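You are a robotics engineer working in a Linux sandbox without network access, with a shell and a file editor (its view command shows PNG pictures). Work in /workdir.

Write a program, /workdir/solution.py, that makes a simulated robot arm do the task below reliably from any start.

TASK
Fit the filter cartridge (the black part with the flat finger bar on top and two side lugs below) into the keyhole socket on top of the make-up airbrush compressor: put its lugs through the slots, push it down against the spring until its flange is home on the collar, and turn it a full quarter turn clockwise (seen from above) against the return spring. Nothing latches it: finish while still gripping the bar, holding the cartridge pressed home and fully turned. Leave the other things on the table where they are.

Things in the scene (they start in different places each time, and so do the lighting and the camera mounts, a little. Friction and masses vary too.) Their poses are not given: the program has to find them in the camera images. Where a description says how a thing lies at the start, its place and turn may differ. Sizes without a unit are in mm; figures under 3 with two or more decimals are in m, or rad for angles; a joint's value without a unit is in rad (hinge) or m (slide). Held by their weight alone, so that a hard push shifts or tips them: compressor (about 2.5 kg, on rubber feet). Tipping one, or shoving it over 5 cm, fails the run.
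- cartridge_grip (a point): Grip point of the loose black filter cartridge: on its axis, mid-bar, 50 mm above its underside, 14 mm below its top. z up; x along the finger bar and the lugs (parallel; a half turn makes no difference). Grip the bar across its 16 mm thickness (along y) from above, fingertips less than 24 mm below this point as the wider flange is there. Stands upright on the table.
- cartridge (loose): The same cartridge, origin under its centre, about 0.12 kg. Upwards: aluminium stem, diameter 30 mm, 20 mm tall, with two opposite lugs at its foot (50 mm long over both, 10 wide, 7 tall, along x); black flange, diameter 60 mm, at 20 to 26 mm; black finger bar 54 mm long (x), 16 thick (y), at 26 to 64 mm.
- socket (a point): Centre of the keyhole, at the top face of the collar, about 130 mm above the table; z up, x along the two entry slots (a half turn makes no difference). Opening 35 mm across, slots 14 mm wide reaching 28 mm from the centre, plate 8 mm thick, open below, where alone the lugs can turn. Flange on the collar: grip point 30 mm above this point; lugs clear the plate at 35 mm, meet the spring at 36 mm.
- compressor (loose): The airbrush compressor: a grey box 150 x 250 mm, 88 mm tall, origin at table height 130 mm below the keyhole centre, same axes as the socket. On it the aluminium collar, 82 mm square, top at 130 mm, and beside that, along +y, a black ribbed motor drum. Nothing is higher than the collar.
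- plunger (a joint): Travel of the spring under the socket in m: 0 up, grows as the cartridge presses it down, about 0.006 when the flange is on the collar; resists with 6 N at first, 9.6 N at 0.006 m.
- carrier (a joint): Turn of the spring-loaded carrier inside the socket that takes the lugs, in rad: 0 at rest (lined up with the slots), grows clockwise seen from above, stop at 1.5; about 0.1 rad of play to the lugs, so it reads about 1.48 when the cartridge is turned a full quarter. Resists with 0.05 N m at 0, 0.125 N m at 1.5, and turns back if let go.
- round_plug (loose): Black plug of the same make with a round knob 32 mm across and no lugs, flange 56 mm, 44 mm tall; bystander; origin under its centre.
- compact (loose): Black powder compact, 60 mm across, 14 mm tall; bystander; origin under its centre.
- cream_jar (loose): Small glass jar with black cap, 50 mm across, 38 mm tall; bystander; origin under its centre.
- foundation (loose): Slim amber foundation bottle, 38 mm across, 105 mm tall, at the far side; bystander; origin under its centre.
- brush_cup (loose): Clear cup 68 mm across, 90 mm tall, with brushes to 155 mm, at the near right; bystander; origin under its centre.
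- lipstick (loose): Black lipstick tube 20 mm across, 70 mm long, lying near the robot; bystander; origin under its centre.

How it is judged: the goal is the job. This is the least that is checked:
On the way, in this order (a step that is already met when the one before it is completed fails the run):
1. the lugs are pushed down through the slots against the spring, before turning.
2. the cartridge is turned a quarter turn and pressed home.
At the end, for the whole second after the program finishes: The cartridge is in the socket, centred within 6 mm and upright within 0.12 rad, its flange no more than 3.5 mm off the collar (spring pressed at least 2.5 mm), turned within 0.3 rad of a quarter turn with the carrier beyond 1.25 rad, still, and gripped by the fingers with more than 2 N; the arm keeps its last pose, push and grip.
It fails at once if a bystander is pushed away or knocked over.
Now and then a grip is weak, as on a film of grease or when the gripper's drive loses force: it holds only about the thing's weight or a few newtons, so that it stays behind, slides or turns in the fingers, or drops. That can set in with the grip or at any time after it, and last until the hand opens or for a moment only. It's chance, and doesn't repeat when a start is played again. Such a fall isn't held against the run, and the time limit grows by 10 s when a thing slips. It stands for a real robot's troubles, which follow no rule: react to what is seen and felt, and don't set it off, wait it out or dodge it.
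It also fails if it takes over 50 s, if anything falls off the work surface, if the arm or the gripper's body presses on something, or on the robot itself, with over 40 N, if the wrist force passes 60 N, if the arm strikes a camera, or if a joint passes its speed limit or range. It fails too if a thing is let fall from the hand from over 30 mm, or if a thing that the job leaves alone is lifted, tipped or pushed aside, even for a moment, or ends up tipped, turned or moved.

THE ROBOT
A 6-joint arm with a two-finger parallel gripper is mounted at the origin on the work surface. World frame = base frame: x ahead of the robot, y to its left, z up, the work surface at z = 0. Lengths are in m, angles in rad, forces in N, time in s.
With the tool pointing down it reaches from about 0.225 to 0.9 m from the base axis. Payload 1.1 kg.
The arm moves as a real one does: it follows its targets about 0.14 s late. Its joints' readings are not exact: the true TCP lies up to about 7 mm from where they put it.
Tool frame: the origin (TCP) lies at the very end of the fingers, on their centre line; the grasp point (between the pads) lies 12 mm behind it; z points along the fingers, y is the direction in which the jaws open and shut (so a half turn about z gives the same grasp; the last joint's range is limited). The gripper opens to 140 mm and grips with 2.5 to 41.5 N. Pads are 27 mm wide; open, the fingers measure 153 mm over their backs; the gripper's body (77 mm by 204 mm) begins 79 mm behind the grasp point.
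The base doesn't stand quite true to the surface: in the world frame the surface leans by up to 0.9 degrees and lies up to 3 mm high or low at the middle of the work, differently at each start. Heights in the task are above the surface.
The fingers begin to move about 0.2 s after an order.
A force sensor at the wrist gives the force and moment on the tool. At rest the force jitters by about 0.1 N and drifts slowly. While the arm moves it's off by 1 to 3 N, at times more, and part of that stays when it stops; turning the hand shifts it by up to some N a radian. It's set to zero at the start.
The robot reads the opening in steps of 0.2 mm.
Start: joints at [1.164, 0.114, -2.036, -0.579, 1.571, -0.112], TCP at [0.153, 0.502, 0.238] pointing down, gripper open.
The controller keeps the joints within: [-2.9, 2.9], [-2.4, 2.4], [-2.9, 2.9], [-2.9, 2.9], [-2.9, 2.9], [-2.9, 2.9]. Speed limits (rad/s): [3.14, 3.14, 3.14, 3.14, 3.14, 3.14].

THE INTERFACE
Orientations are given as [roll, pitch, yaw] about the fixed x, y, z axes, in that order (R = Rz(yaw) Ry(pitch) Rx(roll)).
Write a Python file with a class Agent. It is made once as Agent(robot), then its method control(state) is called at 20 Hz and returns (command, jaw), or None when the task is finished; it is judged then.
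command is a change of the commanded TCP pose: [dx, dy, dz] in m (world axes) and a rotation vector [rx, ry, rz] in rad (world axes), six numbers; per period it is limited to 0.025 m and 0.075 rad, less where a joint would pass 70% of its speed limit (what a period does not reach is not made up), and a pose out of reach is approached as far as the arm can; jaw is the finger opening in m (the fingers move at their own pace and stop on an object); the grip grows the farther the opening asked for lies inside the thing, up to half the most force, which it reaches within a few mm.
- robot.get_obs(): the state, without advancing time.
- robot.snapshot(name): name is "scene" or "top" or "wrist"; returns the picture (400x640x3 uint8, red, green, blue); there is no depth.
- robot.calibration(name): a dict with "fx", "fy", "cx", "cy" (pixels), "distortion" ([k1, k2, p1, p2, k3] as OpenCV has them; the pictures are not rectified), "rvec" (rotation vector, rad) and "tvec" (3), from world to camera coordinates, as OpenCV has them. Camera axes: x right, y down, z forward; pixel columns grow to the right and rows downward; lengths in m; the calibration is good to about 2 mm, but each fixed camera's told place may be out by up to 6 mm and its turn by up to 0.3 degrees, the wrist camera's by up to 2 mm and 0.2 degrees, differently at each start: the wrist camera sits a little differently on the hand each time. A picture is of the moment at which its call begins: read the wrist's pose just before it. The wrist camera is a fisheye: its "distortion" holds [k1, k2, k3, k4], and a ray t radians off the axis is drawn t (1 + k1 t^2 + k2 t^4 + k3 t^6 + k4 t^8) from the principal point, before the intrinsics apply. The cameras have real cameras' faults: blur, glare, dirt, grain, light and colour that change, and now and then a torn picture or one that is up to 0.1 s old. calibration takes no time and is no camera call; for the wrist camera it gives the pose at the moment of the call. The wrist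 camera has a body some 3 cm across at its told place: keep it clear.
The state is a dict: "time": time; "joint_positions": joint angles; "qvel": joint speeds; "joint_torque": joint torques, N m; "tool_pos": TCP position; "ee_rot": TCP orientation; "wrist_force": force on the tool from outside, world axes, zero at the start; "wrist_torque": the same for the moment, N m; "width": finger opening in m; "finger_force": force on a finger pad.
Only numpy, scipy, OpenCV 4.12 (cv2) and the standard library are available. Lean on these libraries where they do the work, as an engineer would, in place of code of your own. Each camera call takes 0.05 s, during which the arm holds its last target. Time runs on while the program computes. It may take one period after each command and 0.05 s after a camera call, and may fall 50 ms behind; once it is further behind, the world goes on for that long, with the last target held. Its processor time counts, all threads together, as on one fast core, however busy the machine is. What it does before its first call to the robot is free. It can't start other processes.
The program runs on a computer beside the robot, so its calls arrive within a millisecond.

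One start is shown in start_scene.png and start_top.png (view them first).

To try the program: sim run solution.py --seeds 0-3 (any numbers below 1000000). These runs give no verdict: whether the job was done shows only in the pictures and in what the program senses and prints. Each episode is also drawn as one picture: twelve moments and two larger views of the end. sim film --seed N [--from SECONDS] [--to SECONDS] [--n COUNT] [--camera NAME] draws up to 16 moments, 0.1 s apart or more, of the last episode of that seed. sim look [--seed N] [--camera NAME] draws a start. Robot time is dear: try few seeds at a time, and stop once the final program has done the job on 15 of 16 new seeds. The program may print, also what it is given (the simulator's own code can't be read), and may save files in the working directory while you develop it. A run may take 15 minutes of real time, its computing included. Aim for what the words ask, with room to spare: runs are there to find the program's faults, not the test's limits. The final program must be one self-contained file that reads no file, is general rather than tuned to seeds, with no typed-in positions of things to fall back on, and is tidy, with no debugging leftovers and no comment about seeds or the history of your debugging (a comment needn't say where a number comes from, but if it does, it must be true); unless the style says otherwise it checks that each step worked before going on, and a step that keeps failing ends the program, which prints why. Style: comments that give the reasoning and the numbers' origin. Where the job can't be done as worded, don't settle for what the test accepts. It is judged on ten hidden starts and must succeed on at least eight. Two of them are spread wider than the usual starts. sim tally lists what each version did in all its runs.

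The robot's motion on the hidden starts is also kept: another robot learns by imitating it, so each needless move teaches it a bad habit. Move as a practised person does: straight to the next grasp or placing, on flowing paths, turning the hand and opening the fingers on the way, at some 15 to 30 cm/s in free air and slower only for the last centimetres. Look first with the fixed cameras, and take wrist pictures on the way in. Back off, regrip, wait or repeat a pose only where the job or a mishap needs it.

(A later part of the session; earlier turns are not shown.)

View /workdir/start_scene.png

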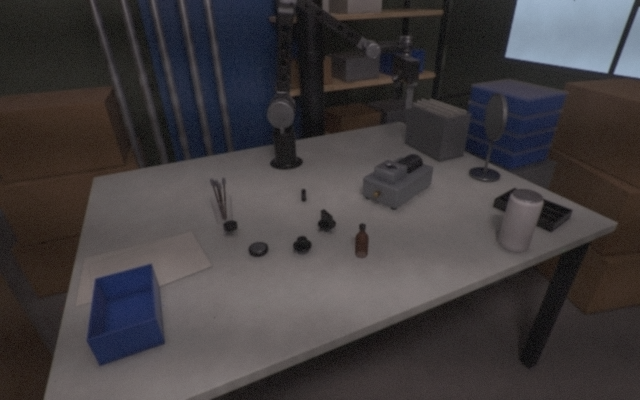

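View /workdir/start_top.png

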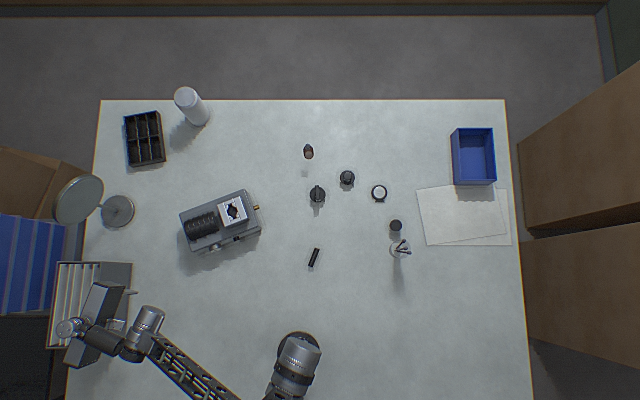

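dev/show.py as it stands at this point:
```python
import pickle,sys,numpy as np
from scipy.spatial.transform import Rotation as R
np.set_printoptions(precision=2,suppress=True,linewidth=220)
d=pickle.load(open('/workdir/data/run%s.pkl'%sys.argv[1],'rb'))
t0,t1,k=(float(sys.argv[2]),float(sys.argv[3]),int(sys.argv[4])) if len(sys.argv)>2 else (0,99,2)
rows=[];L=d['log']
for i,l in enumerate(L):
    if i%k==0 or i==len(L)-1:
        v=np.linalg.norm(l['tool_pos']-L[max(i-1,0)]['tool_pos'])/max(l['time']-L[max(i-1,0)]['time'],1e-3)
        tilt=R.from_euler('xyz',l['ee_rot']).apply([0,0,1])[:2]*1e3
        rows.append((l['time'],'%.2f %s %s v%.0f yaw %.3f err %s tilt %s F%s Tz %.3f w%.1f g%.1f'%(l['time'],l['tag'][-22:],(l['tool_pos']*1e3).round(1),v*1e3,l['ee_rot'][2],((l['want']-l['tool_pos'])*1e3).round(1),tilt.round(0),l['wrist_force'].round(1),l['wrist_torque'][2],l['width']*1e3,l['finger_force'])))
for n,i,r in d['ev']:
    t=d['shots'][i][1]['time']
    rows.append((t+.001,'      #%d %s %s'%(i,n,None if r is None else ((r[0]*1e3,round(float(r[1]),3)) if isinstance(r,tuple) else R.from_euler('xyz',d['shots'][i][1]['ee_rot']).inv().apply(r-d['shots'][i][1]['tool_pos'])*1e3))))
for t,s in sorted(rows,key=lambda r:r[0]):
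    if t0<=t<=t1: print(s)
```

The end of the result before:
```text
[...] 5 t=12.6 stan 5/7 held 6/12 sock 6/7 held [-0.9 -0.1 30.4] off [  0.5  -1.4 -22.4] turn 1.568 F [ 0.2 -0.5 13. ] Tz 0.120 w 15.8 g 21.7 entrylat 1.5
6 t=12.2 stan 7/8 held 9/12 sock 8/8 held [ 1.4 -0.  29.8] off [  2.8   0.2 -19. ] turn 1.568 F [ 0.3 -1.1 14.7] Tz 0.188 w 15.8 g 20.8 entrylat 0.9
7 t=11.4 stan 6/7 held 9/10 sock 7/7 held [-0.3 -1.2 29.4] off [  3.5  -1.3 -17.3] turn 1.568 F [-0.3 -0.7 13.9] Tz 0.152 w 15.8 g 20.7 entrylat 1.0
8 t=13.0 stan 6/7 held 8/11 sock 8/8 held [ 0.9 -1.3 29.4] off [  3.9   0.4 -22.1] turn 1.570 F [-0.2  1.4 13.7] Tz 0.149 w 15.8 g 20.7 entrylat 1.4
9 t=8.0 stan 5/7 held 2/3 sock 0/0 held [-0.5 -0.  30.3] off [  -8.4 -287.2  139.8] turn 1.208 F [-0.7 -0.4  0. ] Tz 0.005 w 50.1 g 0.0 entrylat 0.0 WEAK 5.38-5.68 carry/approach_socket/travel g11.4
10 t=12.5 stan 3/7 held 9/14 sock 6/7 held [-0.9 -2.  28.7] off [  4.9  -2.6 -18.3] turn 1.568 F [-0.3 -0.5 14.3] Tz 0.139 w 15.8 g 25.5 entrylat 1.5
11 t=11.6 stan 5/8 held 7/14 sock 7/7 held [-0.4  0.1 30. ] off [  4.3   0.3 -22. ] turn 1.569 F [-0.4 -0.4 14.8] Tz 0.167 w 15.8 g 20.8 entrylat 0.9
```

```bash
cd /workdir; python3 dev/show.py 9 4.6 6.8 1; python3 dev/show.py 10 2.8 6.5 2; python3 dev/show.py 7 8.6 12 2; sim film --seed 9 --from 5.2 --to 6.8 --n 16 --camera wrist
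```

View /workdir/pics/film_38_9.png

View /workdir/pics/film_38_7.png

```text
4.63 reach/travel [ 512.2 -182.4   41.5] v60 yaw -0.918 err [-0.3  0.2 -9.7] tilt [ 1. -0.] F[-0.7  0.  -0.1] Tz 0.012 w50.1 g0.0
4.68 reach/travel [ 512.3 -182.1   38.8] v54 yaw -0.917 err [-0.4 -0.2 -8.3] tilt [ 0. -0.] F[-0.5 -0.3  0.2] Tz 0.015 w50.1 g0.0
4.73 close [ 512.4 -181.8   36.4] v48 yaw -0.917 err [-0.5 -0.5 -5.9] tilt [ 0. -0.] F[-0.4 -1.1 -0.5] Tz 0.020 w50.1 g0.0
4.78 close [ 512.4 -181.5   34.3] v42 yaw -0.917 err [-0.5 -0.7 -3.8] tilt [0. 0.] F[-0.3 -0.8 -0.1] Tz 0.009 w50.1 g0.0
4.83 close [ 512.3 -181.3   32.7] v34 yaw -0.917 err [-0.3 -0.9 -2.1] tilt [-0.  0.] F[-0.6 -0.3 -0.3] Tz 0.015 w50.1 g0.0
4.88 close [ 512.1 -181.2   31.7] v20 yaw -0.916 err [-0.2 -1.  -1.2] tilt [-1.  1.] F[-0.6 -0.   0.1] Tz -0.006 w50.1 g0.0
4.93 close [ 512.1 -181.2   31.4] v7 yaw -0.916 err [-0.2 -1.  -0.8] tilt [-1.  1.] F[-0.7 -0.1 -0.1] Tz 0.010 w50.1 g0.0
4.98 close [ 512.3 -181.3   31.4] v3 yaw -0.916 err [-0.3 -0.9 -0.8] tilt [-0.  0.] F[-0.5 -0.4  0.1] Tz 0.012 w45.3 g0.0
5.03 close [ 512.4 -181.3   31.4] v3 yaw -0.916 err [-0.4 -0.9 -0.9] tilt [0. 0.] F[-0.5 -0.4  0.1] Tz 0.021 w36.4 g0.0
5.08 close [ 512.4 -181.3   31.5] v1 yaw -0.916 err [-0.5 -0.9 -0.9] tilt [ 0. -0.] F[-0.8 -0.2 -0.1] Tz 0.012 w26.3 g0.0
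5.13 close [ 512.4 -181.4   31.5] v1 yaw -0.916 err [-0.5 -0.8 -0.9] tilt [ 0. -0.] F[-1.7 -1.   0.5] Tz -0.064 w15.8 g9.8
5.18 close [ 512.5 -181.3   31.5] v2 yaw -0.916 err [-0.6 -0.9 -1. ] tilt [1. 0.] F[-0.7 -0.   0.8] Tz 0.001 w15.8 g20.7
5.23 approach_socket/travel [ 512.5 -181.3   31.5] v0 yaw -0.916 err [-0.6 -0.9  0.5] tilt [1. 0.] F[-0.9  0.1  1.2] Tz 0.020 w15.8 g20.7
5.28 approach_socket/travel [ 512.5 -181.3   31.5] v0 yaw -0.915 err [-0.4 -0.7  9.2] tilt [1. 0.] F[-1.1  0.2  1.4] Tz 0.009 w15.8 g20.7
      #11 see_held [-0.53 -0.01 30.24]
5.38 approach_socket/travel [ 512.3 -181.3   31.5] v2 yaw -0.915 err [-0.  -0.6 15. ] tilt [0. 0.] F[-0.3 -0.5 -0.7] Tz 0.003 w16.0 g12.2
5.43 approach_socket/travel [ 511.3 -181.    32.2] v25 yaw -0.915 err [ 1.1 -0.1 32.3] tilt [-3.  2.] F[-0.1 -0.  -2.8] Tz 0.001 w16.0 g11.5
      #12 see_held [-0.55 -0.05 30.32]
5.53 approach_socket/travel [ 510.5 -180.8   40.4] v83 yaw -0.916 err [ 1.9  0.4 33. ] tilt [-5.  3.] F[-0.9 -0.3 -0.1] Tz 0.008 w16.0 g11.4
5.58 approach_socket/travel [ 510.3 -180.8   46.1] v114 yaw -0.916 err [ 2.2  2.2 45.3] tilt [-5.  3.] F[ 0.  -0.8 -2.1] Tz 0.014 w16.0 g11.4
      #13 see_held None
5.68 approach_socket/travel [ 511.  -181.1   64.2] v181 yaw -0.916 err [ 1.5  3.8 36.2] tilt [-2.  1.] F[-0.5 -2.4 -0.4] Tz 0.002 w15.8 g11.4
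5.73 recover/pause [ 511.4 -181.2   72.7] v170 yaw -0.917 err [ 1.1  3.8 27.7] tilt [-1.  0.] F[ 0.1 -3.  -0.5] Tz 0.007 w10.3 g0.0
5.78 recover/pause [ 511.3 -180.3   82.3] v192 yaw -0.917 err [ 1.3  3.  18.2] tilt [-2.  1.] F[-0.4 -1.  -0.9] Tz 0.001 w3.6 g0.0
5.83 recover/pause [ 512.2 -179.9   92.1] v197 yaw -0.917 err [0.3 2.5 8.4] tilt [ 2. -1.] F[-0.4 -0.2  0.5] Tz 0.009 w1.2 g0.0
5.88 recover/pause [ 513.4 -179.8   98.8] v136 yaw -0.917 err [-0.8  2.4  1.7] tilt [ 7. -3.] F[0.2 0.7 1.2] Tz 0.019 w0.4 g0.0
5.93 recover/pause [ 513.6 -179.4  101.4] v54 yaw -0.917 err [-1.1  2.1 -1. ] tilt [ 7. -3.] F[-0.7 -0.3  1.2] Tz 0.020 w0.4 g0.0
5.98 recover/pause [ 513.1 -178.8  101.4] v16 yaw -0.917 err [-0.6  1.5 -1. ] tilt [ 4. -2.] F[-0.2  0.1  0.2] Tz 0.018 w5.1 g0.0
6.03 recover/pause [ 512.5 -178.2  100.9] v19 yaw -0.917 err [ 0.   0.9 -0.5] tilt [ 1. -1.] F[-0.  -0.1 -0.1] Tz 0.011 w13.9 g0.0
6.08 recover/pause [ 512.2 -177.8  100.6] v13 yaw -0.917 err [ 0.3  0.4 -0.2] tilt [-0.  0.] F[-0.4 -0.4 -0.1] Tz 0.016 w24.2 g0.0
6.13 recover/pause [ 512.1 -177.4  100.4] v9 yaw -0.917 err [0.4 0.1 0. ] tilt [-1.  1.] F[-0.5 -0.  -0.4] Tz 0.015 w34.6 g0.0
6.18 recover/pause [ 512.1 -177.2  100.3] v5 yaw -0.917 err [ 0.4 -0.2  0.1] tilt [-2.  1.] F[-0.8 -0.2 -0.2] Tz 0.019 w44.2 g0.0
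6.23 ecover/shift_by/travel [ 512.3 -177.1  100.4] v4 yaw -0.917 err [ 0.3 -0.3  1.6] tilt [-2.  1.] F[-0.5 -0.5 -0. ] Tz 0.017 w47.9 g0.0
6.28 ecover/shift_by/travel [ 512.4 -177.   100.5] v4 yaw -0.916 err [ 0.1 -0.4  4.5] tilt [-2.  1.] F[-0.6 -0.1 -0. ] Tz 0.018 w49.3 g0.0
6.33 ecover/shift_by/travel [ 512.4 -176.9  100.5] v1 yaw -0.916 err [ 0.1 -0.4  9. ] tilt [-2.  1.] F[-0.6 -0.3 -0.3] Tz 0.026 w49.7 g0.0
6.38 ecover/shift_by/travel [ 512.2 -176.8  100.8] v9 yaw -0.916 err [ 0.4 -0.6 14.6] tilt [-4.  2.] F[-0.9 -0.4 -1.2] Tz 0.006 w49.9 g0.0
6.43 ecover/shift_by/travel [ 511.9 -176.7  102.6] v35 yaw -0.916 err [ 0.6 -0.7 20.4] tilt [-5.  2.] F[-0.5 -0.  -1. ] Tz 0.020 w49.9 g0.0
6.48 ecover/shift_by/travel [ 511.9 -176.7  106.1] v70 yaw -0.916 err [ 0.6 -0.7 25.9] tilt [-5.  2.] F[ 0.4 -0.2 -0.9] Tz 0.014 w49.9 g0.0
6.53 ecover/shift_by/travel [ 512.1 -176.7  111.3] v106 yaw -0.916 err [ 0.5 -0.6 31.1] tilt [-4.  2.] F[ 0.3  1.6 -1.6] Tz 0.018 w50.1 g0.0
6.58 ecover/shift_by/travel [ 512.4 -176.9  118.2] v137 yaw -0.916 err [ 0.2 -0.5 36.3] tilt [-3.  1.] F[-0.8  0.4 -1.4] Tz 0.009 w50.1 g0.0
6.63 ecover/shift_by/travel [ 512.6 -177.   126.3] v163 yaw -0.916 err [-0.  -0.4 41.6] tilt [-2.  1.] F[-0.7  1.8 -1.4] Tz 0.028 w50.1 g0.0
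6.68 ecover/shift_by/travel [ 512.7 -177.   135.8] v190 yaw -0.916 err [-0.1 -0.3 46.1] tilt [-2.  1.] F[-1.1  0.8 -1.7] Tz 0.021 w50.1 g0.0
6.73 ecover/shift_by/travel [ 512.8 -177.1  146.8] v219 yaw -0.916 err [-0.2 -0.3 49.2] tilt [-1.  0.] F[-0.7 -0.5 -1. ] Tz 0.010 w50.1 g0.0
6.78 ecover/shift_by/travel [ 512.9 -177.1  159.1] v247 yaw -0.916 err [-0.4 -0.2 50.8] tilt [-1.  0.] F[-0.6 -0.4 -1.9] Tz 0.015 w50.1 g0.0
2.89 reach/travel [308.4 -93.6 212. ] v279 yaw 0.065 err [ 13.8 -51.7  -3.1] tilt [ 3. -0.] F[ 0.4  0.4 -0.3] Tz 0.017 w50.1 g0.0
2.99 reach/travel [ 315.5 -120.6  210.9] v279 yaw 0.035 err [ 13.8 -51.8  -3.1] tilt [3. 0.] F[1.3 1.5 0.1] Tz -0.003 w50.1 g0.0
3.09 reach/travel [ 322.6 -147.6  209.8] v279 yaw 0.014 err [ 13.9 -51.8  -3.2] tilt [3. 0.] F[-0.2 -0.3 -1.3] Tz 0.002 w50.1 g0.0
3.19 reach/travel [ 329.6 -174.6  208.6] v279 yaw 0.004 err [ 13.9 -51.9  -3.2] tilt [2. 0.] F[-1.4  0.1 -1.2] Tz 0.009 w50.1 g0.0
3.29 reach/travel [ 336.7 -201.6  207.5] v279 yaw 0.000 err [ 17.5 -65.4  -4.8] tilt [2. 0.] F[-1.9  0.8 -1.4] Tz 0.005 w50.1 g0.0
      #4 see_standing None
3.44 reach/travel [ 345.9 -236.9  205.5] v213 yaw -0.000 err [ 18.7 -69.5 -12.6] tilt [2. 1.] F[0.7 1.8 0.1] Tz -0.005 w50.1 g0.0
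      #5 see_standing None
3.59 reach/travel [ 356.6 -276.   201.8] v249 yaw -0.000 err [ 15.5 -59.  -28.4] tilt [ 3. -0.] F[-0.5  1.6 -0.1] Tz -0.009 w50.1 g0.0
      #6 see_standing None
3.74 reach/travel [ 366.4 -313.3  189. ] v240 yaw -0.001 err [  7.  -35.1 -41.7] tilt [ 4. -1.] F[1.9 0.5 2.4] Tz 0.010 w50.1 g0.0
      #7 see_standing (array([ 371.07, -351.6 ,   -4.32]), 0.065)
3.89 reach/travel [ 372.1 -337.4  167.2] v187 yaw 0.006 err [  0.1 -13.8 -52.1] tilt [ 3. -0.] F[0.7 0.3 1.6] Tz 0.008 w50.1 g0.0
      #8 see_standing (array([ 371.04, -351.06,   -3.11]), 0.131)
4.04 reach/travel [ 372.9 -349.   139.7] v185 yaw 0.039 err [ -1.5  -2.3 -55.6] tilt [ 4. -2.] F[0.9 1.1 0.6] Tz 0.017 w50.1 g0.0
      #9 see_standing (array([ 370.88, -351.06,   -2.45]), 0.131)
4.19 reach/travel [ 371.7 -350.5  107.2] v197 yaw 0.073 err [ -0.6  -0.7 -44.6] tilt [ 3. -0.] F[0.3 1.3 0.7] Tz 0.000 w50.1 g0.0
      #10 see_standing None
4.34 reach/travel [ 371.1 -350.2   79.4] v153 yaw 0.094 err [ -0.1  -1.  -26.8] tilt [1. 2.] F[-0.5  0.2  0.1] Tz -0.002 w50.1 g0.0
4.44 reach/travel [ 371.5 -350.6   64.9] v145 yaw 0.101 err [ -0.4  -0.6 -20.3] tilt [2. 1.] F[-0.2 -1.2 -1. ] Tz 0.004 w50.1 g0.0
4.54 reach/travel [ 371.2 -350.4   53.6] v101 yaw 0.106 err [ -0.2  -0.8 -15.3] tilt [1. 1.] F[ 0.  -0.6 -0.1] Tz 0.005 w50.1 g0.0
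4.64 reach/travel [ 371.4 -350.9   45.8] v73 yaw 0.108 err [ -0.4  -0.3 -12.6] tilt [1. 0.] F[-0.3 -0.4  0.2] Tz -0.009 w50.1 g0.0
4.74 reach/travel [ 371.5 -351.2   39.5] v60 yaw 0.109 err [ -0.5  -0.  -10.3] tilt [ 1. -0.] F[ 0.5  0.2 -0.3] Tz 0.008 w50.1 g0.0
4.84 close [ 371.5 -351.3   34.4] v48 yaw 0.109 err [-0.5  0.1 -6.7] tilt [ 1. -0.] F[ 0.8 -0.1  0.8] Tz -0.002 w50.1 g0.0
4.94 close [ 371.4 -351.5   30.8] v29 yaw 0.109 err [-0.4  0.3 -3.1] tilt [ 1. -1.] F[-1.1  2.3  8.8] Tz -0.007 w50.1 g4.7
5.04 close [ 372.  -352.4   30.8] v3 yaw 0.109 err [-1.   1.1 -3.1] tilt [ 3. -4.] F[-0.8  1.   8.9] Tz 0.001 w49.9 g4.2
5.14 close [ 372.3 -352.4   30.9] v1 yaw 0.109 err [-1.3  1.2 -3.2] tilt [ 4. -4.] F[-0.   1.8 10. ] Tz -0.005 w36.6 g5.2
5.24 close [ 372.2 -353.1   31.2] v3 yaw 0.109 err [-1.2  1.9 -3.5] tilt [ 4. -6.] F[-0.3 -1.3  8.4] Tz 0.012 w15.8 g11.6
5.34 approach_socket/travel [ 372.2 -353.1   31.2] v0 yaw 0.109 err [-1.2  1.8 -1.9] tilt [ 4. -6.] F[ 1.4 -1.2  8. ] Tz -0.005 w15.8 g25.6
      #11 see_held None
5.49 approach_socket/travel [ 371.3 -352.    31.1] v12 yaw 0.109 err [-0.1  1.2 13.1] tilt [ 0. -1.] F[ 0.8 -0.2  2.5] Tz 0.005 w15.8 g25.1
      #12 see_held None
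5.64 approach_socket/travel [ 368.7 -348.8   39. ] v79 yaw 0.109 err [ 3.8  0.8 33.5] tilt [-7.  8.] F[ 0.7  0.8 -0.7] Tz -0.013 w15.8 g24.7
      #13 see_held None
5.79 approach_socket/travel [ 369.1 -347.    62.9] v184 yaw 0.108 err [ 7.8  8.8 49.1] tilt [-6.  7.] F[-0.1 -0.6 -1.5] Tz 0.008 w15.8 g24.7
      #14 see_held [-1.54 -2.09 30.53]
5.94 approach_socket/travel [ 372.6 -340.2   97.9] v265 yaw 0.107 err [12.9 18.4 50.7] tilt [-6.  7.] F[0.4 0.7 1.1] Tz 0.000 w15.8 g24.7
      #15 see_held None
6.09 approach_socket/travel [ 380.3 -326.8  136.2] v286 yaw 0.107 err [17.  30.1 43.4] tilt [-4.  5.] F[-0.   0.4  0.8] Tz 0.007 w15.8 g24.7
      #16 see_held [-1.2  -2.08 29.49]
6.24 approach_socket/travel [ 391.  -305.   169.3] v286 yaw 0.095 err [20.4 39.4 33.9] tilt [-3.  4.] F[ 0.5 -0.6 -0.4] Tz 0.026 w15.8 g24.7
      #17 see_held [-1.21 -2.04 29.81]
6.39 approach_socket/travel [ 404.4 -276.   195.5] v288 yaw 0.065 err [22.8 45.3 24.8] tilt [-3.  4.] F[ 0.6 -0.3 -0.2] Tz 0.004 w15.8 g24.7
6.49 approach_socket/travel [ 414.2 -254.   208.6] v300 yaw 0.030 err [24.  47.6 19.9] tilt [-4.  4.] F[-0.7 -0.9 -1.9] Tz -0.001 w15.8 g24.7
8.63 fit/press [471.6 158.1 156.6] v30 yaw -0.284 err [ 0.2 -0.4 -6.6] tilt [-0. -0.] F[ 0.5 -0.4 -1. ] Tz -0.014 w15.8 g20.7
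8.73 fit/press [471.6 158.1 153.5] v30 yaw -0.283 err [ 0.2 -0.4 -6.6] tilt [-0. -0.] F[-0.4 -0.8 -1.2] Tz 0.004 w15.8 g20.7
8.83 fit/press [471.9 158.2 150.9] v24 yaw -0.283 err [-0.2 -0.5 -6.6] tilt [1. 0.] F[-1.  -0.2  4.2] Tz 0.009 w15.8 g20.7
8.93 fit/press [473.2 158.4 149.2] v22 yaw -0.283 err [-1.4 -0.7 -6.5] tilt [5. 1.] F[-1.  -0.3  5.3] Tz 0.010 w15.8 g20.7
9.03 fit/press [473.2 158.4 147. ] v20 yaw -0.283 err [-1.4 -0.6 -5.6] tilt [4. 2.] F[-1.1  0.6  6.4] Tz 0.004 w15.8 g20.7
9.13 fit/press [473.2 158.4 145.7] v12 yaw -0.283 err [-1.5 -0.6 -5.3] tilt [4. 2.] F[-0.8  0.6  6.8] Tz 0.008 w15.8 g20.7
9.23 fit/press [473.7 158.4 145.4] v6 yaw -0.283 err [-2.  -0.6 -5.3] tilt [6. 2.] F[-4.1 -0.9 13.4] Tz 0.019 w15.8 g20.8
9.33 fit/turn/swivel [473.8 158.3 145.4] v0 yaw -0.283 err [-2.1 -0.6 -5.2] tilt [7. 2.] F[-6.3 -2.1 17.3] Tz 0.049 w15.8 g20.8
9.43 fit/turn/swivel [473.8 158.3 145.4] v0 yaw -0.283 err [-2.1 -0.6 -5.2] tilt [7. 2.] F[-6.7 -1.9 17.1] Tz 0.066 w15.8 g20.8
9.53 fit/turn/swivel [473.8 158.3 145.4] v1 yaw -0.295 err [-2.1 -0.6 -5.2] tilt [6. 2.] F[-4.4 -0.7 17.3] Tz 0.062 w15.8 g20.8
9.63 fit/turn/swivel [473.8 158.3 145.4] v1 yaw -0.328 err [-2.  -0.6 -5.2] tilt [6. 2.] F[-3.3 -0.5 18. ] Tz 0.107 w15.8 g20.8
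9.73 fit/turn/swivel [473.7 158.1 145.4] v3 yaw -0.382 err [-2.  -0.4 -5.3] tilt [5. 1.] F[-2.7 -1.6 16.4] Tz 0.111 w15.8 g20.8
9.83 fit/turn/swivel [473.5 157.8 145.5] v3 yaw -0.457 err [-1.8 -0.2 -5.3] tilt [ 3. -0.] F[-2.7 -1.3 16.9] Tz 0.098 w15.8 g20.8
9.93 fit/turn/swivel [473.4 157.7 145.5] v2 yaw -0.548 err [-1.7 -0.1 -5.4] tilt [ 2. -1.] F[-2.2 -3.5 16.8] Tz 0.113 w15.8 g20.8
10.03 fit/turn/swivel [473.3 157.6 145.5] v1 yaw -0.654 err [-1.6 -0.  -5.4] tilt [ 2. -1.] F[-2.2 -0.5 15.3] Tz 0.108 w15.8 g20.8
10.13 fit/turn/swivel [473.3 157.6 145.6] v1 yaw -0.770 err [-1.7 -0.1 -5.4] tilt [ 1. -1.] F[ 0.3  0.1 13.8] Tz 0.114 w15.8 g20.8
10.23 fit/turn/swivel [473.3 157.7 145.6] v1 yaw -0.894 err [-1.7 -0.2 -5.5] tilt [ 1. -0.] F[ 1.   1.4 13. ] Tz 0.121 w15.8 g20.8
10.33 fit/turn/swivel [473.4 157.7 145.6] v1 yaw -1.023 err [-1.8 -0.2 -5.6] tilt [ 0. -0.] F[ 1.2  0.7 11.1] Tz 0.115 w15.8 g20.8
10.43 fit/turn/swivel [473.4 157.8 145.7] v1 yaw -1.152 err [-1.9 -0.3 -5.8] tilt [ 0. -0.] F[ 3.2  0.7 10.9] Tz 0.125 w15.8 g20.8
10.53 fit/turn/swivel [473.5 157.8 145.7] v1 yaw -1.280 err [-2.  -0.3 -6.1] tilt [-0. -0.] F[ 3.6  0.3 10.3] Tz 0.127 w15.8 g20.8
10.63 fit/turn/swivel [473.6 157.9 145.7] v2 yaw -1.402 err [-2.2 -0.4 -6.3] tilt [-0. -0.] F[ 1.   0.9 12. ] Tz 0.132 w15.8 g20.8
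10.73 fit/turn/swivel [473.8 157.9 145.7] v2 yaw -1.515 err [-2.4 -0.4 -6.4] tilt [-0. -0.] F[-0.1  0.5 13.5] Tz 0.139 w15.8 g20.8
10.83 fit/turn/swivel [473.9 157.9 145.7] v1 yaw -1.617 err [-2.5 -0.4 -6.3] tilt [-0. -0.] F[-0.1 -0.3 15.2] Tz 0.151 w15.8 g20.8
10.93 fit/turn/swivel [473.9 157.9 145.7] v1 yaw -1.704 err [-2.6 -0.4 -6.3] tilt [-0. -0.] F[ 0.5 -0.3 13.4] Tz 0.138 w15.8 g20.8
11.03 fit/turn/swivel [474.  157.9 145.7] v0 yaw -1.772 err [-2.6 -0.4 -6.4] tilt [-0. -0.] F[ 1.7 -0.5 13.3] Tz 0.142 w15.8 g20.8
11.13 fit/turn/swivel [474.  157.8 145.7] v1 yaw -1.819 err [-2.7 -0.3 -6.4] tilt [-0. -0.] F[ 0.3 -0.2 12.8] Tz 0.144 w15.8 g20.7
11.23 fit/turn/swivel [474.  157.8 145.6] v1 yaw -1.843 err [-2.7 -0.3 -6.4] tilt [-0. -0.] F[-0.4 -0.5 14.1] Tz 0.145 w15.8 g20.7
11.33 fit/turn/swivel [474.1 157.7 145.6] v0 yaw -1.850 err [-2.7 -0.2 -6.4] tilt [-0. -0.] F[-0.2 -0.9 14.4] Tz 0.166 w15.8 g20.7
11.43  [474.1 157.7 145.6] v0 yaw -1.852 err [-2.7 -0.2 -6.4] tilt [-0. -0.] F[-0.3 -0.7 13.9] Tz 0.152 w15.8 g20.7
picture: /workdir/pics/part_0_9.png
```

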